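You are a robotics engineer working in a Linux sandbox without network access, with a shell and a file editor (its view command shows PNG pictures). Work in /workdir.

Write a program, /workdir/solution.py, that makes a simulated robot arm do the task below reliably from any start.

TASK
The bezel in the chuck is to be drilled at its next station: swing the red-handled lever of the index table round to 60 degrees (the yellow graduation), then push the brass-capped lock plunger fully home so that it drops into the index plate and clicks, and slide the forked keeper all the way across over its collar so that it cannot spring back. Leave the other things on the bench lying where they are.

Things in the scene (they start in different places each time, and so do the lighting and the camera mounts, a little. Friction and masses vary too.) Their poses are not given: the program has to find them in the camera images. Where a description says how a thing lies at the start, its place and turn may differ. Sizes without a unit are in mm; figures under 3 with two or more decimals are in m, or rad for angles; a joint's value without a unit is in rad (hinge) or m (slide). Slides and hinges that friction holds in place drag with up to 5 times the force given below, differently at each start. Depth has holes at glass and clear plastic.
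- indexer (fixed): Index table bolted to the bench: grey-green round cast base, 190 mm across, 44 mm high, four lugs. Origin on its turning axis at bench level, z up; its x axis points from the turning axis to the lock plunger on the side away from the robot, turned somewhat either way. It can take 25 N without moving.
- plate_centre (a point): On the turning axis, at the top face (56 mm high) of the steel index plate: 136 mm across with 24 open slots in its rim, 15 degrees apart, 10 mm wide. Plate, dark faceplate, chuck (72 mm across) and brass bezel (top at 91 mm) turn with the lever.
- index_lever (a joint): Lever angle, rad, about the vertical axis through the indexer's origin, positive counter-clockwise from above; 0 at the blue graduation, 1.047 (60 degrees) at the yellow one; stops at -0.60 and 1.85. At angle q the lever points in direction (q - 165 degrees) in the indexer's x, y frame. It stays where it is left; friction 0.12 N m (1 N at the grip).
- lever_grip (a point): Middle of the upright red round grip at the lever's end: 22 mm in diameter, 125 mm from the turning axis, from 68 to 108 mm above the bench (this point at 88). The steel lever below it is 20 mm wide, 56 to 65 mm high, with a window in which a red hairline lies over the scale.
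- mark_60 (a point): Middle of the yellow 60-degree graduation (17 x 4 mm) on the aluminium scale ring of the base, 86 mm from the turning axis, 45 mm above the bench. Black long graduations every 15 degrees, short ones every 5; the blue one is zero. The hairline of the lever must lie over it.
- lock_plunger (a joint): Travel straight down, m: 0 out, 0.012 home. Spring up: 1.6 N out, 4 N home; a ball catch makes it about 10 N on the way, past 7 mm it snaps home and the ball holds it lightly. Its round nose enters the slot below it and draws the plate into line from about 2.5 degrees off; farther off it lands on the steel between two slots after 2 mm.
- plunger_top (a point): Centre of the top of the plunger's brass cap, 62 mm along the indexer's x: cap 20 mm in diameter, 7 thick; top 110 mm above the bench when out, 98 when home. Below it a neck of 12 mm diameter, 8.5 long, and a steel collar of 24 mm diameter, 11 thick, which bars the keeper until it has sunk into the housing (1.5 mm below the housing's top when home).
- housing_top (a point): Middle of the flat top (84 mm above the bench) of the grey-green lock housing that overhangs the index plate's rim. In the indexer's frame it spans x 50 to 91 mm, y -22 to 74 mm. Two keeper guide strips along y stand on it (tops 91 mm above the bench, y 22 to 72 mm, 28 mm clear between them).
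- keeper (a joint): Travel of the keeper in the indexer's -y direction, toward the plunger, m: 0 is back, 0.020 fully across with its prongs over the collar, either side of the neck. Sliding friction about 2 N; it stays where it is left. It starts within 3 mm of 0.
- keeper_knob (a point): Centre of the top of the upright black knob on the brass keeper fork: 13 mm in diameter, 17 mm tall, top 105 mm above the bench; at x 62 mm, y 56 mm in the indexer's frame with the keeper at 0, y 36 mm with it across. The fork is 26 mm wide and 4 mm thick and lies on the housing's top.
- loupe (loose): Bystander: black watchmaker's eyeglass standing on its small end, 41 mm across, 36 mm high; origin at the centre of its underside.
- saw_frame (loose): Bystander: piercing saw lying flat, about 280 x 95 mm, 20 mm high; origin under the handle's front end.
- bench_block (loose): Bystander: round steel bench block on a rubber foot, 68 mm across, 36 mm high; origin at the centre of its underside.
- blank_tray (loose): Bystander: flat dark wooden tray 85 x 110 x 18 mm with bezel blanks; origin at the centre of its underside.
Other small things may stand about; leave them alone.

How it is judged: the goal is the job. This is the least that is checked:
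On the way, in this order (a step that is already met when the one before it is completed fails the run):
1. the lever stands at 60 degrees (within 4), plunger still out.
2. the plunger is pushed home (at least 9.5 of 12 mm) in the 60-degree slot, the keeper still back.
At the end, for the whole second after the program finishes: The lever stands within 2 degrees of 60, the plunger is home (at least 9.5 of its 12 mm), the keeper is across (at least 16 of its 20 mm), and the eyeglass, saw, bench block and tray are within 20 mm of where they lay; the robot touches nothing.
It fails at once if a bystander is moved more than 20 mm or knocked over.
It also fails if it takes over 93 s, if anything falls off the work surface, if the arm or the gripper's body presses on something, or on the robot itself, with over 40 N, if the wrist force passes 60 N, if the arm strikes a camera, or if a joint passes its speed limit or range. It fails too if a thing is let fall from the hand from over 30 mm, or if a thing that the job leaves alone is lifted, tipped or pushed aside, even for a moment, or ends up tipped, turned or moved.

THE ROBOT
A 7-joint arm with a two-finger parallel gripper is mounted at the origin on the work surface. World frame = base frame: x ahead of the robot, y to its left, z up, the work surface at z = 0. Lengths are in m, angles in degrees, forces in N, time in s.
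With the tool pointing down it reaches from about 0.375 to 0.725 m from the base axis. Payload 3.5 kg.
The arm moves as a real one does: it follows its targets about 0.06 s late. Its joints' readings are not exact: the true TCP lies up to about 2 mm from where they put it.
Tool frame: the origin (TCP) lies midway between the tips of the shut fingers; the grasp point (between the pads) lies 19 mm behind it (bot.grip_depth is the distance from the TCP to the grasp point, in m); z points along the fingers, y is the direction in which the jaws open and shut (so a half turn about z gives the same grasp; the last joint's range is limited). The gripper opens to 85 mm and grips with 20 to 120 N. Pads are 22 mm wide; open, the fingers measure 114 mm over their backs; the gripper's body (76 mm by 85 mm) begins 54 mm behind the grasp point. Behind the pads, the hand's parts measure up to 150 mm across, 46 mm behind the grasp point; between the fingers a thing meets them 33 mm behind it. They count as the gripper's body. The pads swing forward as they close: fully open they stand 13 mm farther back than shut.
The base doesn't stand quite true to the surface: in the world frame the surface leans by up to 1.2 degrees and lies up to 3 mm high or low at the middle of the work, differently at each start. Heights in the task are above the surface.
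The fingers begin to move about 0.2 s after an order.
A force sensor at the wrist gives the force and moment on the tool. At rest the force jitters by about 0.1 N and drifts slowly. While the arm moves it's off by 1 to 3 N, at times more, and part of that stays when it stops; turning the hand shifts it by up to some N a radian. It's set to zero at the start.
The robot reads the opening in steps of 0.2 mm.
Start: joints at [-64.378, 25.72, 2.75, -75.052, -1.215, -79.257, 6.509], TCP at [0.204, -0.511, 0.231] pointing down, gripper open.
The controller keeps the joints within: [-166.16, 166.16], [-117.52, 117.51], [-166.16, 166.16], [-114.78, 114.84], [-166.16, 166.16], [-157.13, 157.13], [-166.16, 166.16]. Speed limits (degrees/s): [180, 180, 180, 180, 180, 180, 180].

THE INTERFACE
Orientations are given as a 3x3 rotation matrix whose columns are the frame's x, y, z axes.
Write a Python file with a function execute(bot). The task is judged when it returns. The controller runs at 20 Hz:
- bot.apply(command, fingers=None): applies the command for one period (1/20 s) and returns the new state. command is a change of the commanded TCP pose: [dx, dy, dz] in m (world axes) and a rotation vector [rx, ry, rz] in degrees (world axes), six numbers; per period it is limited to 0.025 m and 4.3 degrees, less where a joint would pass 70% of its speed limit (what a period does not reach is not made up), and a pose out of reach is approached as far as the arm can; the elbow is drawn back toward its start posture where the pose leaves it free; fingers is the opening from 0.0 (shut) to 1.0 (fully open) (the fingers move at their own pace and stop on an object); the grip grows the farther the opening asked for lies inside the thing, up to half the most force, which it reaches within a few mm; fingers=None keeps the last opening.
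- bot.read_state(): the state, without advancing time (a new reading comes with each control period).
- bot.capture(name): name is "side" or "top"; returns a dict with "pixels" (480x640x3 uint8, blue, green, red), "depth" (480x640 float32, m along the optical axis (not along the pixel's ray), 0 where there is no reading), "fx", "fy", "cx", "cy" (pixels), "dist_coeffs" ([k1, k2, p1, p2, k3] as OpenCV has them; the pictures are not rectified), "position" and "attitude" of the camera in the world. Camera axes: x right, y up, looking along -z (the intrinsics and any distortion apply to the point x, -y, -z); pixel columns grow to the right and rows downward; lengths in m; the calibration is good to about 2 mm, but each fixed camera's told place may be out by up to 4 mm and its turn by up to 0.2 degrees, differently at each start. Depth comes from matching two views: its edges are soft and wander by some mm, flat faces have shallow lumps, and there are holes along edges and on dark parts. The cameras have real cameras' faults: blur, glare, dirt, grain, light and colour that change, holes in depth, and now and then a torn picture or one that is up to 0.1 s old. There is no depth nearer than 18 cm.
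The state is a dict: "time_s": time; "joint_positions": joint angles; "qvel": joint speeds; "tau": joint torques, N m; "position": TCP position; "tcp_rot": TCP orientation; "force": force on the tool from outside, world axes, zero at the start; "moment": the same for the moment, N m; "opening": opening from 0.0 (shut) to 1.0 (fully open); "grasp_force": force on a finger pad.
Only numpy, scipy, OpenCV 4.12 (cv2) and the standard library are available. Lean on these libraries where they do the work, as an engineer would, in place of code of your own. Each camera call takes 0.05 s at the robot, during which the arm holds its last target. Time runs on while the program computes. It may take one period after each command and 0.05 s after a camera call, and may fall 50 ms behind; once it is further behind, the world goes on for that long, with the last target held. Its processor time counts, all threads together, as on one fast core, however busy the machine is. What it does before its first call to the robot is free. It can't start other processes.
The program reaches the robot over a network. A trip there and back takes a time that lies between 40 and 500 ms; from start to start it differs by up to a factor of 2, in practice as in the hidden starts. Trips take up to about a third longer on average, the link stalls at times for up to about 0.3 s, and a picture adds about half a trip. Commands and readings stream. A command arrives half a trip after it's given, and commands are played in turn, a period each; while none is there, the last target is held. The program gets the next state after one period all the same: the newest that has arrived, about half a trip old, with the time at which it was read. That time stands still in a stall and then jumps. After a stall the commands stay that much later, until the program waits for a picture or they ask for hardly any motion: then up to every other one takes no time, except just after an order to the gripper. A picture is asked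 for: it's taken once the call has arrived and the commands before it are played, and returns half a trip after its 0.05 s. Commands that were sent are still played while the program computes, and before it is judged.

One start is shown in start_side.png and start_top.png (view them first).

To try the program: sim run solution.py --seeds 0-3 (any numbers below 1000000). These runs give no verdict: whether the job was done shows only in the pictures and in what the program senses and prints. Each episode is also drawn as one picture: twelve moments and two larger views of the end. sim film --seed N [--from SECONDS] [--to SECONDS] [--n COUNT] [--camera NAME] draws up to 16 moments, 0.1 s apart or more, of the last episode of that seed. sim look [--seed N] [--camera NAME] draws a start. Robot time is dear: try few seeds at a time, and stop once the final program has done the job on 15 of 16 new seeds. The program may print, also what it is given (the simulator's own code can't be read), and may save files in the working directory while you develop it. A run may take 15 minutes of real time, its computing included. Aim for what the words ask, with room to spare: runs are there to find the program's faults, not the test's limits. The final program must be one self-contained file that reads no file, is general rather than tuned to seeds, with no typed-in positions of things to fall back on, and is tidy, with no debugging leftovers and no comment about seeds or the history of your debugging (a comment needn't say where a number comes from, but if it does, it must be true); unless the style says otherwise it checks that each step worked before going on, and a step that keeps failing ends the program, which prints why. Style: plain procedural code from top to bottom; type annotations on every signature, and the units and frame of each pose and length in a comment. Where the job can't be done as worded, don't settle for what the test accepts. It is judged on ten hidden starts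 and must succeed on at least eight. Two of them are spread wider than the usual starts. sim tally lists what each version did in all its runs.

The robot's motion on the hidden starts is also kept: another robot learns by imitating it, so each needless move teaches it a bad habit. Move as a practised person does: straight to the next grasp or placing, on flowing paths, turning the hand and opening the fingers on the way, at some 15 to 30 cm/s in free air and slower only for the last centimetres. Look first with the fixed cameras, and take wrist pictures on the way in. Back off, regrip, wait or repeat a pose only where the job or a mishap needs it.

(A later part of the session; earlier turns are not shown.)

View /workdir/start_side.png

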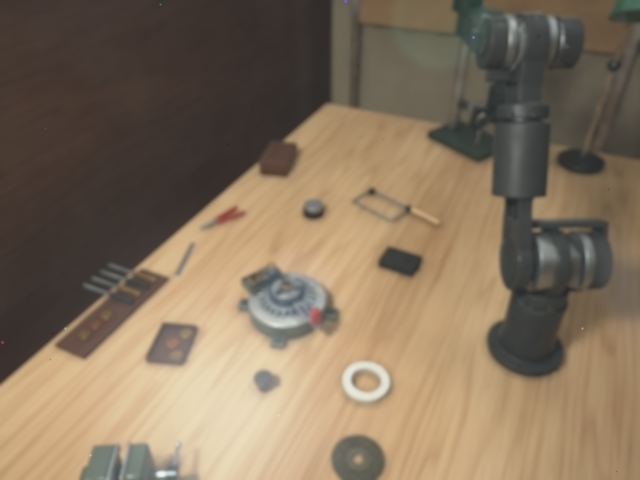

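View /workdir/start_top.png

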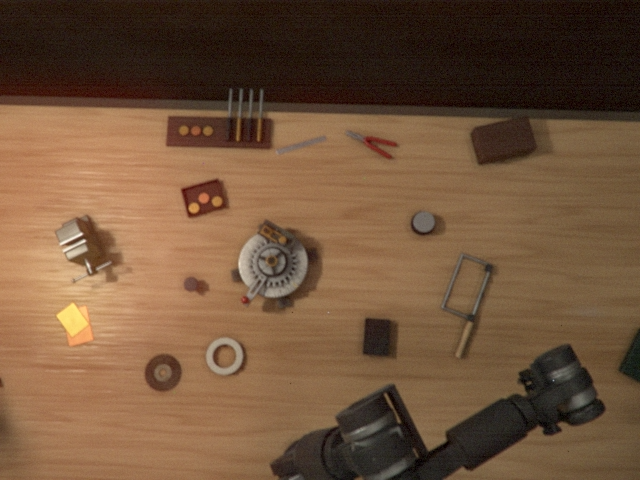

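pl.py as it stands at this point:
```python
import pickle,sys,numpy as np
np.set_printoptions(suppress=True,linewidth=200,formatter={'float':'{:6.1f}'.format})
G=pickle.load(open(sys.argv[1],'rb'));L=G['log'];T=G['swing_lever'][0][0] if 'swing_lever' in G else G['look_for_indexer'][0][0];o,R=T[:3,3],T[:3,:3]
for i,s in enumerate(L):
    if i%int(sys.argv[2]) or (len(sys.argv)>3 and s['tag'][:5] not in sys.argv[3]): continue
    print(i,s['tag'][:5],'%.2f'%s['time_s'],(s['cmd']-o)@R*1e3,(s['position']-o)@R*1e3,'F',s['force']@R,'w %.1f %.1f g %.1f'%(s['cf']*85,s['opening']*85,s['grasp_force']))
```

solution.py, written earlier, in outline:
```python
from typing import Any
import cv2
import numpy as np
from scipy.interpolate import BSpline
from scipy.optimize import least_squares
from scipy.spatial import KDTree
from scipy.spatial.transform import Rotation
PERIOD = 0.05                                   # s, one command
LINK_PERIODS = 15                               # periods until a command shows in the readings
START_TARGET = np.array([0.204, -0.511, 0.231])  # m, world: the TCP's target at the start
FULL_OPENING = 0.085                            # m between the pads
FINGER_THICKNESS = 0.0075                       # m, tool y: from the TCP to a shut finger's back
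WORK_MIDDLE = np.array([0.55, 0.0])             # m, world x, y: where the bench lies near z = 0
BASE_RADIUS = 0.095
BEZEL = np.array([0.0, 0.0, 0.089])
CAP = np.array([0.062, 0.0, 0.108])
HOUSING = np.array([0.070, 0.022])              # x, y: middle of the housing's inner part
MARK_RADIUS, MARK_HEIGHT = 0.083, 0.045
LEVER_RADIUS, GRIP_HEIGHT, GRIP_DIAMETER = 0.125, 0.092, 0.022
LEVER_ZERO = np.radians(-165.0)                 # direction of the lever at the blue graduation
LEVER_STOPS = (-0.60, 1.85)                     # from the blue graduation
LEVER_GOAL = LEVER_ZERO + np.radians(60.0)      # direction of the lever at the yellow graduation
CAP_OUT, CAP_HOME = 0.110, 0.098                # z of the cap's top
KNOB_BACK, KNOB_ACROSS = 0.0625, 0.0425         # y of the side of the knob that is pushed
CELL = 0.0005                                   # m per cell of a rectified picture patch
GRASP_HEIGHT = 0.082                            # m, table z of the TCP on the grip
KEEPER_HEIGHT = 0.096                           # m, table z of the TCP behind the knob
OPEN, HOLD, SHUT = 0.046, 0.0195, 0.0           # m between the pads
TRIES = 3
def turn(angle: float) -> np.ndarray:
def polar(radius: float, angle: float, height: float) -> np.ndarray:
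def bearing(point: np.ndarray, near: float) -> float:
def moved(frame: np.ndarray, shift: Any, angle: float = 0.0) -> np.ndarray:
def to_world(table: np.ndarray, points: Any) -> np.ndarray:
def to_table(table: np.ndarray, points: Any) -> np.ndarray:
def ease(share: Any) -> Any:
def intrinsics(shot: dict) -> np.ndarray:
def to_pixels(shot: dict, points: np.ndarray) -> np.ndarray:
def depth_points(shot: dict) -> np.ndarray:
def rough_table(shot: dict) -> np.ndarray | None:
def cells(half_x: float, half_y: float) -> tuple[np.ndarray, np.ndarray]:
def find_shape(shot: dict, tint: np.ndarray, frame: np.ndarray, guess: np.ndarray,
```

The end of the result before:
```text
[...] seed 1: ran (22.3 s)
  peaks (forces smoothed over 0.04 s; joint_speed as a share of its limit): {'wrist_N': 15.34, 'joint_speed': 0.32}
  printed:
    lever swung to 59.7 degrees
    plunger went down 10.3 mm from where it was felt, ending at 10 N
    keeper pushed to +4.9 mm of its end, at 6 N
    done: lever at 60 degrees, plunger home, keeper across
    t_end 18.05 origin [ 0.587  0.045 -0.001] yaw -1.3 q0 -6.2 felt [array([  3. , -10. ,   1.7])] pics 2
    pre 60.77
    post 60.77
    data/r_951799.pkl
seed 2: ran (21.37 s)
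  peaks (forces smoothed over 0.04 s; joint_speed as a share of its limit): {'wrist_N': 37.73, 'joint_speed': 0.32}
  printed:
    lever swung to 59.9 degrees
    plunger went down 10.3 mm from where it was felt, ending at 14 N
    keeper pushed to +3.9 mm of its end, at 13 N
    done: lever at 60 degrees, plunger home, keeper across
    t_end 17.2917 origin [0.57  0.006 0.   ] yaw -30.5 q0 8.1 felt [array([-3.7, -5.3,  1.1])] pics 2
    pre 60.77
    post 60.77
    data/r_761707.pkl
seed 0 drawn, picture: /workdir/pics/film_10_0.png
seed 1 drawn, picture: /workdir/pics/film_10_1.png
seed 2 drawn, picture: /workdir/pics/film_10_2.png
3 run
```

```bash
cd /workdir; python3 pl.py data/r_761707.pkl 3 | tail -n +17
```

```bash
cd /workdir; python3 pl.py data/r_951799.pkl 3 | tail -n +17; cat > crop.py <<'E'
import pickle,cv2,sys,numpy as np
from solution import *
rows=[]
for f in sys.argv[1:]:
    G=pickle.load(open(f,'rb'));T=G['look_for_indexer'][0][0];r=[]
    for c in (G['shots'][0],G['post']):
        half=.15;sq=np.array([[-1,1],[1,1],[1,-1],[-1,-1.]])*half
        H=cv2.getPerspectiveTransform(np.float32([[0,0],[450,0],[450,450],[0,450]]),to_pixels(c,to_world(T,np.c_[sq,[.09]*4])))
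        im=cv2.warpPerspective(c['pixels'],H,(450,450),flags=cv2.INTER_CUBIC|cv2.WARP_INVERSE_MAP)
        im=cv2.convertScaleAbs(im,alpha=130/im.mean())
        for y in (.056,.036): cv2.line(im,(int(225+.095*1500),int(225-y*1500)),(int(225+.11*1500),int(225-y*1500)),(255,0,0))
        cv2.circle(im,(int(225+187.5*np.cos(LEVER_GOAL)),int(225-187.5*np.sin(LEVER_GOAL))),20,(0,255,0))
        r.append(im)
    rows.append(np.vstack(r))
cv2.imwrite('pics/a.png',np.hstack(rows))
E
python3 crop.py data/r_451180.pkl data/r_951799.pkl data/r_761707.pkl
```

View /workdir/pics/a.png

```text
48 grasp 2.72 [-110.7  -49.0  157.7] [-106.0 -108.2  179.3] F [  -0.7   -0.2   -1.1] w 46.0 45.9 g 0.0
51 grasp 2.84 [-111.3  -43.8  133.3] [-108.9  -78.3  171.7] F [  -0.3   -0.6   -0.8] w 46.0 45.9 g 0.0
54 grasp 3.02 [-111.3  -43.8  112.3] [-112.1  -45.4  156.3] F [  -0.3   -0.7    0.2] w 46.0 45.9 g 0.0
57 grasp 3.16 [-111.3  -43.8   96.9] [-111.9  -40.2  134.1] F [   0.4   -1.0    0.4] w 46.0 45.9 g 0.0
60 grasp 3.29 [-111.3  -43.8   86.9] [-111.8  -40.6  115.5] F [   0.5   -1.0   -0.6] w 46.0 45.9 g 0.0
63 grasp 3.46 [-111.3  -43.8   82.3] [-111.5  -41.3   97.9] F [  -0.2   -0.6    0.0] w 46.0 45.9 g 0.0
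66 grasp 3.61 [-111.3  -43.8   82.0] [-111.1  -42.6   87.4] F [   0.0   -0.9    0.1] w 38.0 45.9 g 0.0
69 grasp 3.76 [-111.3  -43.8   82.0] [-111.0  -43.1   83.0] F [  -0.3   -0.7    0.1] w 26.0 45.9 g 0.0
72 grasp 3.92 [-111.3  -43.8   82.0] [-112.1  -44.1   81.7] F [  -0.4   -0.7    0.2] w 19.5 45.9 g 0.0
75 grasp 4.03 [-111.3  -43.8   82.0] [-111.9  -43.9   81.8] F [   0.2   -0.6    0.0] w 19.5 39.7 g 0.0
78 grasp 4.21 [-111.3  -43.8   82.0] [-113.9  -45.0   82.0] F [ -13.0   -5.8   13.0] w 19.5 26.4 g 7.2
81 swing 4.37 [-112.4  -44.5   82.0] [-116.1  -46.1   82.3] F [ -19.5   -7.4   24.2] w 19.5 20.6 g 49.2
84 swing 4.52 [-113.1  -48.6   82.0] [-116.1  -46.1   82.3] F [ -19.5   -7.6   24.4] w 19.5 20.6 g 49.2
87 swing 4.67 [-111.0  -55.2   82.0] [-116.2  -46.1   82.3] F [ -15.4   -5.0   20.3] w 19.5 20.6 g 48.9
90 swing 4.80 [-106.5  -63.8   82.0] [-115.3  -48.4   82.3] F [  -9.7   -3.5   17.5] w 19.5 20.6 g 48.5
93 swing 4.97 [ -99.8  -73.7   82.0] [-112.2  -55.4   82.3] F [  -7.3   -4.1   15.6] w 19.5 20.6 g 48.4
96 swing 5.08 [ -91.3  -84.0   82.0] [-108.6  -62.1   82.3] F [  -6.3   -3.0   14.2] w 19.5 20.6 g 48.3
99 swing 5.24 [ -81.5  -93.8   82.0] [-101.8  -72.7   82.4] F [  -3.3   -0.0    8.6] w 19.5 20.4 g 48.0
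102 swing 5.42 [ -70.9 -102.3   82.0] [ -92.0  -84.6   82.4] F [  -4.1    0.3    7.2] w 19.5 20.4 g 48.0
105 swing 5.57 [ -60.4 -109.1   82.0] [ -82.1  -94.3   82.4] F [  -3.7    0.8    6.8] w 19.5 20.4 g 47.9
108 swing 5.72 [ -50.8 -114.0   82.0] [ -71.4 -102.6   82.4] F [  -1.5    0.9    6.4] w 19.5 20.4 g 47.8
111 swing 5.86 [ -42.8 -117.3   82.0] [ -61.5 -108.9   82.4] F [  -1.6   -0.1    5.6] w 19.5 20.4 g 47.8
114 swing 6.00 [ -37.5 -119.2   82.0] [ -52.2 -113.6   82.4] F [  -1.5    0.9    4.8] w 19.5 20.4 g 47.7
117 swing 6.17 [ -35.5 -119.8   82.0] [ -43.4 -117.3   82.4] F [  -1.3    1.3    4.8] w 19.5 20.4 g 47.7
120 swing 6.32 [ -35.5 -119.8   82.0] [ -38.2 -119.0   82.4] F [  -1.3   -0.5    5.3] w 19.5 20.4 g 47.8
123 swing 6.47 [ -35.5 -119.8   82.0] [ -35.9 -119.7   82.4] F [  -1.7   -0.2    5.3] w 19.5 20.4 g 47.8
126 swing 6.62 [ -35.5 -119.8   82.0] [ -35.8 -119.8   82.4] F [  -1.8    0.5    5.0] w 19.5 20.4 g 47.8
129 relea 6.75 [ -35.5 -119.8   82.0] [ -35.8 -119.8   82.4] F [  -1.6    0.7    4.9] w 46.0 20.4 g 47.8
132 relea 6.92 [ -35.5 -119.8   82.0] [ -35.8 -119.8   82.4] F [  -1.6    0.7    5.1] w 46.0 20.4 g 47.8
135 press 7.06 [ -35.5 -119.8   87.3] [ -35.8 -119.8   82.4] F [  -1.7    0.7    5.1] w 46.0 20.4 g 47.8
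138 press 7.21 [ -35.5 -119.8  103.2] [ -35.6 -119.4   82.2] F [  -0.3    0.4   -0.1] w 46.0 41.0 g 0.0
141 press 7.36 [ -34.5 -118.5  129.4] [ -36.0 -119.5   86.2] F [  -0.6    0.6   -0.6] w 0.0 45.9 g 0.0
144 press 7.51 [ -16.4  -96.3  142.0] [ -35.7 -119.2  103.1] F [   0.6    0.8   -1.1] w 0.0 45.9 g 0.0
147 press 7.67 [   3.8  -71.5  144.8] [ -32.8 -117.3  130.7] F [  -0.6   -0.2    1.1] w 0.0 45.9 g 0.0
150 press 7.82 [  22.9  -48.1  144.7] [ -13.5  -96.7  144.4] F [  -0.8   -0.3    0.8] w 0.0 39.0 g 0.0
153 press 7.97 [  38.6  -28.7  142.6] [   5.6  -69.7  146.8] F [  -0.1   -0.2    0.4] w 0.0 16.7 g 0.0
156 press 8.10 [  50.7  -13.9  138.3] [  23.0  -48.9  146.6] F [   0.7    1.0    1.7] w 0.0 0.2 g 0.0
159 press 8.24 [  58.7   -4.1  131.4] [  38.9  -29.8  144.7] F [  -0.4    1.0   -0.1] w 0.0 0.0 g 0.0
162 press 8.39 [  61.7   -0.4  123.8] [  51.3  -14.5  140.6] F [   0.4    1.2   -0.4] w 0.0 0.0 g 0.0
165 press 8.57 [  62.0    0.0  120.0] [  60.0   -3.2  132.1] F [   0.2    0.8   -0.3] w 0.0 0.0 g 0.0
168 press 9.11 [  62.0    0.0  118.8] [  62.7    0.8  120.9] F [  -0.2    0.7    0.1] w 0.0 0.0 g 0.0
171 press 9.25 [  62.0    0.0  117.6] [  62.7    0.8  120.7] F [  -0.1    0.8    0.1] w 0.0 0.0 g 0.0
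174 press 9.42 [  62.0    0.0  116.4] [  62.5    0.7  119.1] F [  -0.4    0.6    0.0] w 0.0 0.0 g 0.0
177 press 9.57 [  62.0    0.0  115.2] [  62.3    0.6  117.8] F [  -0.0    0.7    0.2] w 0.0 0.0 g 0.0
180 press 9.62 [  62.0    0.0  114.0] [  62.3    0.6  117.4] F [  -0.3    0.5    0.0] w 0.0 0.0 g 0.0
183 press 9.86 [  62.0    0.0  112.8] [  62.1    0.6  115.5] F [  -0.3    0.7   -0.0] w 0.0 0.0 g 0.0
186 press 9.99 [  62.0    0.0  111.6] [  62.2    0.6  114.7] F [  -0.4    0.7    0.3] w 0.0 0.0 g 0.0
189 press 10.16 [  62.0    0.0  110.4] [  62.2    0.6  113.3] F [  -0.3    0.7    0.0] w 0.0 0.0 g 0.0
192 press 10.30 [  62.0    0.0  109.2] [  62.2    0.5  112.2] F [  -0.0    0.6   -0.1] w 0.0 0.0 g 0.0
195 press 10.46 [  62.0    0.0  108.0] [  62.2    0.5  110.9] F [  -0.3    0.6    0.7] w 0.0 0.0 g 0.3
198 press 10.59 [  62.0    0.0  106.8] [  62.2    0.5  109.9] F [  -0.3    0.6    0.8] w 0.0 0.0 g 0.4
201 press 10.77 [  62.0    0.0  105.6] [  62.1    0.5  109.2] F [  -0.6    1.2    7.3] w 0.0 0.0 g 3.7
204 press 10.88 [  62.0    0.0  104.4] [  62.1    0.5  109.0] F [  -0.9    1.4   11.4] w 0.0 0.0 g 5.7
207 press 11.06 [  62.0    0.0  103.5] [  62.1    0.5  108.2] F [  -0.8    1.5   12.1] w 0.0 0.0 g 6.0
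210 press 11.19 [  62.0    0.0  102.4] [  62.1    0.5  106.9] F [  -0.6    1.5   10.7] w 0.0 0.0 g 5.2
213 press 11.34 [  62.0    0.0  101.4] [  62.1    0.5  106.1] F [  -0.9    1.5   11.3] w 0.0 0.0 g 5.7
216 press 11.52 [  62.0    0.0  100.3] [  62.1    0.5  104.0] F [  -0.1    1.1    5.2] w 0.0 0.0 g 2.7
219 press 11.64 [  62.0    0.0   99.1] [  62.1    0.5  102.5] F [  -0.4    1.0    3.0] w 0.0 0.0 g 1.6
222 press 11.82 [  62.0    0.0   97.9] [  62.1    0.5  100.6] F [   0.1    0.8    1.9] w 0.0 0.0 g 0.8
225 press 11.97 [  62.0    0.0   97.4] [  62.1    0.5   99.2] F [  -0.5    1.1    4.9] w 0.0 0.0 g 2.7
228 press 12.10 [  62.0    0.0   97.4] [  62.1    0.5   99.2] F [  -0.6    1.4    8.8] w 0.0 0.0 g 4.3
231 press 12.26 [  62.0    0.0   97.4] [  62.1    0.5   99.2] F [  -0.6    1.5   12.0] w 0.0 0.0 g 5.8
234 press 12.42 [  62.0    0.0   97.4] [  62.1    0.5   99.1] F [  -0.6    1.8   12.7] w 0.0 0.0 g 6.2
237 press 12.57 [  62.0    0.0   97.4] [  62.1    0.5   99.1] F [  -0.5    1.8   13.5] w 0.0 0.0 g 6.7
240 slide 12.69 [  62.0    0.4  102.8] [  62.1    0.5   99.1] F [  -0.6    1.8   14.4] w 0.0 0.0 g 7.1
243 slide 12.86 [  62.0    7.3  117.1] [  62.1    0.5   99.1] F [  -0.6    1.9   15.2] w 0.0 0.0 g 7.5
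246 slide 13.01 [  62.0   30.4  126.5] [  61.7    0.4   99.5] F [  -0.2    0.8   -0.8] w 0.0 0.0 g 0.0
249 slide 13.15 [  62.0   56.1  126.6] [  60.9    1.8  110.0] F [   0.4    0.5    0.1] w 0.0 0.0 g 0.0
252 slide 13.29 [  62.0   76.5  122.1] [  64.0   17.9  125.8] F [   0.2    0.5    1.2] w 0.0 0.0 g 0.0
255 slide 13.45 [  62.0   84.0  109.6] [  61.7   50.5  128.3] F [  -1.0    1.1    0.1] w 0.0 0.0 g 0.0
258 slide 13.61 [  62.0   81.9   99.7] [  62.6   74.1  124.7] F [  -0.1   -0.1    0.6] w 0.0 0.0 g 0.0
261 slide 13.77 [  62.0   78.0   97.1] [  62.0   85.4  112.7] F [  -0.5    1.1   -0.4] w 0.0 0.0 g 0.0
264 slide 13.90 [  62.0   75.7   97.1] [  62.1   84.9  102.7] F [  -0.1    1.0    0.2] w 0.0 0.0 g 0.0
267 slide 14.06 [  62.0   73.5   97.1] [  61.8   80.0   96.7] F [  -0.2    0.6    0.0] w 0.0 0.0 g 0.0
270 slide 14.20 [  62.0   71.2   97.1] [  61.7   77.0   95.4] F [  -0.2    0.7   -0.0] w 0.0 0.0 g 0.0
273 slide 14.37 [  62.0   69.0   97.1] [  62.0   74.4   96.5] F [  -0.0    0.9   -0.1] w 0.0 0.0 g 0.0
276 slide 14.52 [  62.0   66.7   97.1] [  62.0   72.6   97.0] F [   0.1    2.8   -1.2] w 0.0 -0.0 g 0.8
279 slide 14.66 [  62.0   64.5   97.1] [  61.8   72.2   97.2] F [   2.0    7.8   -2.6] w 0.0 -0.0 g 2.5
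282 slide 14.82 [  62.0   62.2   97.1] [  61.6   71.4   97.3] F [   3.2    9.5   -3.9] w 0.0 -0.0 g 3.4
285 slide 14.94 [  62.0   60.0   97.1] [  61.6   69.5   97.3] F [   3.3    9.3   -3.8] w 0.0 -0.0 g 3.4
288 slide 15.11 [  62.0   57.7   97.1] [  61.6   67.1   97.3] F [   2.7    9.6   -3.6] w 0.0 -0.0 g 3.4
291 slide 15.22 [  62.0   55.5   97.1] [  61.6   65.3   97.3] F [   3.2    9.7   -3.6] w 0.0 -0.0 g 3.4
294 slide 15.40 [  62.0   53.2   97.1] [  61.6   62.7   97.3] F [   3.1    9.7   -3.3] w 0.0 -0.0 g 3.4
297 slide 15.57 [  62.0   51.0   97.1] [  61.6   60.3   97.3] F [   2.8    9.8   -3.2] w 0.0 -0.0 g 3.4
300 slide 15.71 [  62.0   49.2   97.1] [  61.5   58.2   97.3] F [   3.1    9.7   -3.3] w 0.0 -0.0 g 3.4
303 slide 15.86 [  62.0   48.3   97.1] [  61.5   55.9   97.3] F [   2.8    9.7   -3.3] w 0.0 -0.0 g 3.4
306 slide 16.01 [  62.0   47.4   97.1] [  61.5   54.1   97.3] F [   2.9   10.8   -3.5] w 0.0 -0.0 g 4.0
309 slide 16.17 [  62.0   46.5   97.1] [  61.4   54.0   97.3] F [   3.7   12.1   -3.9] w 0.0 -0.0 g 4.4
312 slide 16.29 [  62.0   45.6   97.1] [  61.4   53.9   97.4] F [   4.4   13.4   -4.3] w 0.0 -0.0 g 4.9
315 slide 16.46 [  62.0   50.8   97.3] [  61.3   53.8   97.4] F [   5.0   15.1   -4.9] w 0.0 -0.0 g 5.6
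318 slide 16.60 [  62.0   61.9  105.3] [  61.3   53.7   97.4] F [   5.8   16.5   -5.1] w 0.0 -0.0 g 6.2
321 slide 16.77 [  62.0   61.9  126.4] [  61.2   53.9   98.4] F [   0.7    6.4   -2.6] w 0.0 -0.0 g 2.4
324 slide 16.79 [  62.0   61.9  142.8] [  61.2   54.0   98.8] F [  -0.4    3.3   -1.5] w 0.0 -0.0 g 1.2
327 slide 17.06 [  62.0   61.9  154.0] [  63.1   61.1  119.0] F [   0.0    1.2    1.9] w 0.0 0.0 g 0.0
330 slide 17.22 [  62.0   61.9  160.0] [  61.2   61.6  133.8] F [  -0.8    0.9   -0.2] w 0.0 0.0 g 0.0
333 stand 17.37 [  62.0   61.9  161.8] [  61.6   62.5  148.8] F [  -0.7    1.6    0.0] w 0.0 0.0 g 0.0
336 stand 17.52 [  62.0   62.1  170.9] [  61.9   62.5  157.6] F [  -0.2    0.8    0.0] w 0.0 0.0 g 0.0
339 stand 17.67 [  62.0   62.4  190.9] [  62.0   62.4  161.1] F [  -0.3    0.6   -0.2] w 0.0 0.0 g 0.0
342 stand 17.81 [  47.7   69.5  210.2] [  61.8   62.3  164.2] F [  -0.2    0.9   -0.5] w 0.0 0.0 g 0.0
345 stand 17.96 [  14.4   85.3  213.6] [  62.0   62.6  178.1] F [  -0.4    0.4   -0.7] w 0.0 0.0 g 0.0
348 stand 18.11 [ -19.0  101.1  215.3] [  62.3   63.5  201.9] F [  -0.2    1.4    0.2] w 0.0 0.0 g 0.0
351 stand 18.26 [ -52.4  116.9  216.2] [  37.8   72.8  214.4] F [  -0.3    2.1    1.6] w 0.0 0.0 g 0.0
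354 stand 18.39 [ -85.9  132.7  216.7] [   5.4   91.7  216.5] F [   0.9   -0.5   -0.5] w 0.0 0.0 g 0.0
357 stand 18.55 [-117.9  147.8  216.9] [ -29.9  108.3  218.0] F [  -0.6    1.6   -1.3] w 0.0 0.0 g 0.0
360 stand 18.72 [-145.1  160.7  217.0] [ -67.1  125.9  218.8] F [   0.1    1.4   -0.0] w 0.0 0.0 g 0.0
363 stand 18.87 [-167.4  171.2  216.9] [-100.4  141.8  219.2] F [   0.4    1.0   -0.7] w 0.0 0.0 g 0.0
366 stand 18.97 [-184.7  179.4  216.9] [-121.0  151.5  219.4] F [  -0.5    1.4   -0.7] w 0.0 0.0 g 0.0
369 stand 19.16 [-197.0  185.2  216.8] [-153.7  166.7  219.5] F [  -0.7    1.0    0.5] w 0.0 0.0 g 0.0
372 stand 19.28 [-204.0  188.5  216.7] [-171.0  174.5  218.9] F [  -0.0    0.5    0.1] w 0.0 0.0 g 0.0
375 stand 19.44 [-207.0  189.9  216.7] [-188.3  182.1  217.8] F [  -0.5    1.0   -0.6] w 0.0 0.0 g 0.0
```

```text
48 grasp 2.83 [-132.7  -22.6  162.4] [-185.8 -132.8  187.5] F [  -0.9   -0.7    0.6] w 46.0 45.9 g 0.0
51 grasp 3.01 [-126.5   -9.2  141.8] [-164.9  -88.1  180.2] F [  -1.6   -0.3   -0.2] w 46.0 45.9 g 0.0
54 grasp 3.17 [-126.5   -9.2  118.9] [-147.3  -49.6  172.3] F [  -0.6    0.3    0.3] w 46.0 45.9 g 0.0
57 grasp 3.32 [-126.5   -9.2  101.5] [-133.8  -20.5  162.6] F [  -0.7   -0.0   -0.2] w 46.0 45.9 g 0.0
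60 grasp 3.47 [-126.5   -9.2   89.6] [-126.0   -5.2  143.2] F [  -0.4    0.4    0.4] w 46.0 45.9 g 0.0
63 grasp 3.61 [-126.5   -9.2   83.2] [-126.1   -6.0  121.4] F [  -0.5   -0.3   -1.2] w 46.0 45.9 g 0.0
66 grasp 3.77 [-126.5   -9.2   82.0] [-126.1   -6.4  102.9] F [  -0.5    0.2   -0.5] w 42.0 45.9 g 0.0
69 grasp 3.91 [-126.5   -9.2   82.0] [-126.0   -7.7   91.0] F [  -1.4   -0.3   -0.3] w 30.0 45.9 g 0.0
72 grasp 4.07 [-126.5   -9.2   82.0] [-125.9   -8.6   84.3] F [  -0.5    0.1   -0.1] w 19.5 45.9 g 0.0
75 grasp 4.20 [-126.5   -9.2   82.0] [-126.5   -8.9   82.2] F [  -0.6   -0.4   -0.1] w 19.5 45.9 g 0.0
78 grasp 4.37 [-126.5   -9.2   82.0] [-127.3   -9.1   81.7] F [  -0.6   -0.4    0.2] w 19.5 42.9 g 0.0
81 grasp 4.50 [-126.5   -9.2   82.0] [-126.7   -8.9   82.0] F [  -0.6   -0.2    0.2] w 19.5 32.7 g 0.0
84 grasp 4.66 [-126.5   -9.2   82.0] [-124.7   -8.6   82.5] F [   3.9   -0.3   -0.5] w 19.5 20.6 g 32.6
87 swing 4.80 [-125.1  -11.0   82.0] [-124.7   -8.6   82.5] F [   4.5   -0.1   -1.2] w 19.5 20.4 g 40.4
90 swing 4.96 [-123.6  -16.5   82.0] [-124.7   -8.6   82.5] F [   4.4   -0.3   -1.3] w 19.5 20.4 g 40.4
93 swing 5.10 [-121.2  -24.8   82.0] [-124.7   -8.6   82.5] F [   4.4   -0.1   -1.4] w 19.5 20.4 g 40.4
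96 swing 5.26 [-117.6  -35.3   82.0] [-124.7   -9.3   82.5] F [  -0.2    1.9    3.3] w 19.5 20.4 g 40.9
99 swing 5.42 [-112.2  -47.2   82.0] [-124.2  -14.4   82.5] F [  -1.4    1.1    5.1] w 19.5 20.4 g 41.2
102 swing 5.55 [-105.1  -60.0   82.0] [-123.0  -22.1   82.6] F [  -0.7    1.7    6.2] w 19.5 20.4 g 41.3
105 swing 5.71 [ -96.6  -73.2   82.0] [-120.5  -33.3   82.6] F [  -4.9    1.0    7.9] w 19.5 20.4 g 41.7
108 swing 5.87 [ -87.2  -85.2   82.0] [-115.9  -46.5   82.6] F [  -7.7   -0.1   12.6] w 19.5 20.4 g 42.1
111 swing 5.97 [ -77.3  -95.4   82.0] [-111.3  -56.7   82.7] F [  -8.4    0.1   11.8] w 19.5 20.4 g 42.1
114 swing 6.15 [ -67.5 -103.3   82.0] [-101.8  -72.3   82.8] F [  -6.7    1.4   12.9] w 19.5 20.4 g 42.1
117 swing 6.30 [ -58.3 -109.3   82.0] [ -92.2  -84.2   82.9] F [  -5.3    1.6   12.3] w 19.5 20.4 g 42.0
120 swing 6.45 [ -50.5 -113.4   82.0] [ -82.0  -94.3   83.0] F [  -3.7    2.1   11.9] w 19.5 20.4 g 41.8
123 swing 6.61 [ -44.9 -116.0   82.0] [ -71.1 -102.8   83.1] F [  -3.0    2.7   11.2] w 19.5 20.4 g 41.8
126 swing 6.76 [ -42.2 -117.2   82.0] [ -61.4 -109.0   83.2] F [  -1.4    2.8   11.8] w 19.5 20.4 g 41.7
129 swing 6.89 [ -42.0 -117.3   82.0] [ -54.0 -112.9   83.3] F [  -0.9    3.1   10.9] w 19.5 20.4 g 41.6
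132 swing 7.03 [ -42.0 -117.3   82.0] [ -48.2 -115.5   83.3] F [  -0.6    3.6   11.2] w 19.5 20.4 g 41.6
135 swing 7.22 [ -42.0 -117.3   82.0] [ -43.4 -117.4   83.3] F [   0.2    4.7   10.4] w 19.5 20.4 g 41.6
138 swing 7.37 [ -42.0 -117.3   82.0] [ -43.1 -117.6   83.4] F [  -0.1    4.1   10.4] w 19.5 20.4 g 41.5
141 relea 7.45 [ -42.0 -117.3   82.0] [ -43.1 -117.6   83.4] F [   0.2    4.1   10.1] w 46.0 20.4 g 41.5
144 relea 7.67 [ -42.0 -117.3   82.0] [ -43.1 -117.6   83.4] F [   0.2    4.1   10.1] w 46.0 20.4 g 41.5
147 press 7.80 [ -42.0 -117.3   82.6] [ -43.1 -117.6   83.4] F [   0.1    4.1   10.3] w 46.0 20.4 g 41.5
150 press 7.97 [ -42.0 -117.3   91.5] [ -43.1 -117.6   83.4] F [   0.2    4.1   10.2] w 46.0 20.4 g 41.5
153 press 8.11 [ -42.0 -117.3  111.2] [ -43.0 -117.5   83.1] F [   1.3    3.0    0.7] w 46.0 22.7 g 0.0
156 press 8.25 [ -35.1 -109.4  136.4] [ -42.7 -117.3   82.0] F [   1.0    3.0   -0.3] w 0.0 43.4 g 0.0
159 press 8.41 [ -14.3  -86.0  143.4] [ -42.6 -117.0   87.6] F [   1.9    2.9   -0.5] w 0.0 45.9 g 0.0
162 press 8.57 [   7.0  -62.0  145.0] [ -42.3 -117.6  108.3] F [   1.4    3.3   -1.0] w 0.0 45.9 g 0.0
165 press 8.70 [  26.2  -40.3  144.3] [ -40.0 -117.2  132.3] F [   1.6    2.8   -0.2] w 0.0 45.9 g 0.0
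168 press 8.87 [  41.7  -22.8  141.5] [ -17.1  -91.3  145.4] F [   0.9    2.4   -0.2] w 0.0 35.3 g 0.0
171 press 8.98 [  53.3   -9.8  136.3] [  -0.0  -69.6  146.9] F [   1.2    3.5   -0.1] w 0.0 17.9 g 0.0
174 press 9.17 [  60.0   -2.2  128.8] [  25.1  -42.4  146.5] F [   1.4    3.8    0.0] w 0.0 0.0 g 0.0
177 press 9.32 [  61.9   -0.1  122.0] [  40.9  -24.5  143.9] F [   1.6    4.0   -0.2] w 0.0 0.0 g 0.0
180 press 10.04 [  62.0    0.0  119.6] [  63.1    0.2  121.2] F [   1.2    3.7    0.1] w 0.0 0.0 g 0.0
183 press 10.24 [  62.0    0.0  118.4] [  62.8    0.3  120.8] F [   1.3    3.8    0.2] w 0.0 0.0 g 0.0
186 press 10.41 [  62.0    0.0  117.2] [  62.5    0.3  120.5] F [   1.3    3.8    0.1] w 0.0 0.0 g 0.0
189 press 10.55 [  62.0    0.0  116.0] [  62.5    0.4  119.7] F [   1.4    3.8   -0.1] w 0.0 0.0 g 0.0
192 press 10.70 [  62.0    0.0  114.8] [  62.4    0.4  118.5] F [   1.3    3.8    0.1] w 0.0 0.0 g 0.0
195 press 10.81 [  62.0    0.0  113.6] [  62.4    0.4  117.9] F [   1.2    3.9    0.1] w 0.0 0.0 g 0.0
198 press 10.98 [  62.0    0.0  112.4] [  62.4    0.4  116.5] F [   1.5    3.9    0.2] w 0.0 0.0 g 0.0
201 press 11.11 [  62.0    0.0  111.2] [  62.4    0.4  115.5] F [   1.4    4.0    0.2] w 0.0 0.0 g 0.0
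204 press 11.30 [  62.0    0.0  110.0] [  62.4    0.4  114.0] F [   1.3    3.9   -0.0] w 0.0 0.0 g 0.0
207 press 11.45 [  62.0    0.0  108.8] [  62.4    0.4  112.8] F [   1.5    3.7   -0.0] w 0.0 0.0 g 0.0
210 press 11.58 [  62.0    0.0  107.6] [  62.4    0.4  111.7] F [   1.5    3.8    0.4] w 0.0 0.0 g 0.1
213 press 11.74 [  62.0    0.0  106.4] [  62.4    0.4  110.6] F [   1.5    3.7    0.8] w 0.0 0.0 g 0.4
216 press 11.89 [  62.0    0.0  105.2] [  62.4    0.4  109.9] F [   1.2    4.3    5.5] w 0.0 0.0 g 2.7
219 press 12.06 [  62.0    0.0  104.6] [  62.4    0.3  109.5] F [   1.0    4.8   11.0] w 0.0 0.0 g 5.4
222 press 12.21 [  62.0    0.0  104.4] [  62.4    0.3  108.9] F [   1.3    4.9   10.1] w 0.0 0.0 g 4.8
225 press 12.33 [  62.0    0.0  103.2] [  62.4    0.3  107.6] F [   1.3    4.2    8.5] w 0.0 0.0 g 4.1
228 press 12.51 [  62.0    0.0  102.0] [  62.4    0.3  106.2] F [   1.1    4.5    8.5] w 0.0 0.0 g 4.0
231 press 12.66 [  62.0    0.0  100.8] [  62.4    0.3  105.7] F [   1.0    4.1    5.5] w 0.0 0.0 g 2.5
234 press 12.81 [  62.0    0.0  100.0] [  62.4    0.3  104.3] F [   1.2    4.2    3.9] w 0.0 0.0 g 1.7
237 press 12.95 [  62.0    0.0   98.8] [  62.4    0.3  102.4] F [   1.5    4.1    3.0] w 0.0 0.0 g 1.4
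240 press 13.07 [  62.0    0.0   98.0] [  62.4    0.4  101.0] F [   1.4    4.0    0.4] w 0.0 0.0 g 0.0
243 press 13.19 [  62.0    0.0   98.0] [  62.4    0.5  100.4] F [   1.2    3.9    0.2] w 0.0 0.0 g 0.0
246 press 13.34 [  62.0    0.0   98.0] [  62.4    0.4   99.8] F [   1.2    4.4    4.2] w 0.0 0.0 g 2.1
249 press 13.55 [  62.0    0.0   98.0] [  62.4    0.4   99.7] F [   1.1    4.8    9.2] w 0.0 0.0 g 4.5
252 press 13.70 [  62.0    0.0   98.0] [  62.4    0.4   99.7] F [   1.2    4.8   10.0] w 0.0 0.0 g 4.9
255 slide 13.85 [  62.0    0.4  103.4] [  62.4    0.4   99.7] F [   1.2    4.9   11.1] w 0.0 0.0 g 5.5
258 slide 13.98 [  62.0    7.3  117.6] [  62.3    0.4   99.7] F [   1.2    5.0   12.2] w 0.0 0.0 g 5.9
261 slide 14.12 [  62.0   30.4  127.0] [  62.3    0.4   99.6] F [   1.2    4.9   12.9] w 0.0 0.0 g 6.4
264 slide 14.29 [  62.0   56.1  127.2] [  61.4    0.4  100.4] F [   1.1    4.3   -0.3] w 0.0 0.0 g 0.0
267 slide 14.44 [  62.0   76.6  122.6] [  61.3    0.7  112.3] F [   1.3    3.2   -1.0] w 0.0 0.0 g 0.0
270 slide 14.60 [  62.0   84.0  110.2] [  61.8   27.0  125.8] F [   1.5    6.1   -1.1] w 0.0 0.0 g 0.0
273 slide 14.72 [  62.0   81.9  100.2] [  62.8   54.9  129.6] F [   0.9    4.8    0.6] w 0.0 0.0 g 0.0
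276 slide 14.90 [  62.0   78.0   97.7] [  62.1   76.5  124.9] F [   1.8    3.5    0.6] w 0.0 0.0 g 0.0
279 slide 15.05 [  62.0   75.8   97.7] [  63.1   87.0  113.9] F [   1.3    5.0    0.3] w 0.0 0.0 g 0.0
282 slide 15.18 [  62.0   73.5   97.7] [  62.7   84.9  103.5] F [   1.2    3.9   -0.6] w 0.0 0.0 g 0.0
285 slide 15.34 [  62.0   71.2   97.7] [  62.6   79.7   98.1] F [   1.4    3.6   -0.4] w 0.0 0.0 g 0.0
288 slide 15.49 [  62.0   69.0   97.7] [  62.6   75.8   97.3] F [   1.4    3.8    0.1] w 0.0 0.0 g 0.0
291 slide 15.66 [  62.0   66.7   97.7] [  62.3   74.7   96.7] F [   1.8    4.5    1.2] w 0.0 -0.0 g 0.5
294 slide 15.74 [  62.0   64.5   97.7] [  62.2   74.3   96.5] F [   1.9    6.7    1.5] w 0.0 -0.0 g 1.5
297 slide 15.94 [  62.0   62.2   97.7] [  62.1   70.9   97.0] F [   2.6    6.4   -1.1] w 0.0 -0.0 g 1.0
300 slide 16.07 [  62.0   60.0   97.7] [  62.1   68.3   97.3] F [   1.4    6.1   -1.4] w 0.0 -0.0 g 0.9
303 slide 16.24 [  62.0   57.7   97.7] [  62.1   65.5   97.6] F [   1.0    6.8   -1.1] w 0.0 -0.0 g 0.9
306 slide 16.40 [  62.0   55.5   97.7] [  62.2   63.0   97.8] F [   0.9    6.4   -1.1] w 0.0 -0.0 g 0.9
309 slide 16.54 [  62.0   53.2   97.7] [  62.2   60.9   97.9] F [   0.4    6.4   -1.1] w 0.0 -0.0 g 0.9
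312 slide 16.70 [  62.0   51.0   97.7] [  62.3   58.5   97.9] F [   0.3    6.5   -1.0] w 0.0 -0.0 g 1.0
315 slide 16.86 [  62.0   49.2   97.7] [  62.3   56.1   97.9] F [   0.5    6.5   -1.3] w 0.0 -0.0 g 0.9
318 slide 17.00 [  62.0   48.3   97.7] [  62.3   55.0   97.9] F [   0.1    9.2   -0.7] w 0.0 -0.0 g 2.2
321 slide 17.09 [  62.0   50.3   97.7] [  62.2   54.9   97.9] F [   0.2   11.1   -0.8] w 0.0 -0.0 g 3.2
324 slide 17.30 [  62.0   61.4  100.9] [  62.2   54.6   97.9] F [   0.4   14.8   -0.6] w 0.0 -0.0 g 4.8
327 slide 17.45 [  62.0   62.9  121.0] [  62.1   54.6   97.9] F [   0.6   15.7   -0.3] w 0.0 -0.0 g 5.2
330 slide 17.57 [  62.0   62.9  138.8] [  62.1   54.5   97.9] F [   0.7   15.7   -0.5] w 0.0 -0.0 g 5.4
333 slide 17.76 [  62.0   62.9  151.5] [  61.9   56.8  101.5] F [   1.2    4.0   -0.5] w 0.0 -0.0 g 0.0
336 slide 17.88 [  62.0   62.9  159.1] [  62.0   60.9  113.5] F [   1.7    4.8    0.1] w 0.0 0.0 g 0.0
339 slide 18.05 [  62.0   62.9  161.7] [  62.6   61.6  136.6] F [   1.7    4.3    0.2] w 0.0 0.0 g 0.0
342 stand 18.21 [  61.9   62.9  167.1] [  62.4   63.5  150.8] F [   1.5    4.5    0.1] w 0.0 0.0 g 0.0
345 stand 18.32 [  61.5   63.0  183.5] [  62.3   63.7  157.1] F [   1.7    4.2   -0.1] w 0.0 0.0 g 0.0
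348 stand 18.51 [  59.2   64.8  209.6] [  62.3   63.6  161.8] F [   1.1    3.9   -0.1] w 0.0 0.0 g 0.0
351 stand 18.60 [  33.9   89.9  215.3] [  62.1   63.5  163.3] F [   1.1    3.9   -0.7] w 0.0 0.0 g 0.0
354 stand 18.80 [   7.7  115.9  217.2] [  61.9   63.4  180.9] F [   1.5    4.1   -0.3] w 0.0 0.0 g 0.0
357 stand 18.94 [ -18.4  141.9  218.1] [  60.9   63.3  204.3] F [   2.1    3.8    1.2] w 0.0 0.0 g 0.0
360 stand 19.11 [ -44.6  168.0  218.4] [  37.4   83.3  217.4] F [   1.3    3.5   -1.2] w 0.0 0.0 g 0.0
363 stand 19.24 [ -69.7  192.9  218.4] [  14.4  111.1  219.3] F [   2.5    3.5    0.1] w 0.0 0.0 g 0.0
366 stand 19.39 [ -91.0  214.1  218.2] [ -11.8  137.1  220.4] F [   2.0    2.5   -0.2] w 0.0 0.0 g 0.0
369 stand 19.55 [-108.4  231.5  218.0] [ -39.4  164.7  220.9] F [   1.4    3.5   -0.5] w 0.0 0.0 g 0.0
372 stand 19.70 [-121.9  244.9  217.7] [ -64.8  190.3  221.0] F [   0.4    3.0    0.6] w 0.0 0.0 g 0.0
375 stand 19.86 [-131.6  254.6  217.5] [ -87.8  213.2  220.9] F [   1.2    3.6   -0.4] w 0.0 0.0 g 0.0
378 stand 19.99 [-137.1  260.0  217.4] [-104.0  229.1  220.1] F [   0.8    3.6   -0.1] w 0.0 0.0 g 0.0
381 stand 20.15 [-139.3  262.3  217.4] [-119.5  243.8  218.9] F [   0.7    4.2    0.4] w 0.0 0.0 g 0.0
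```

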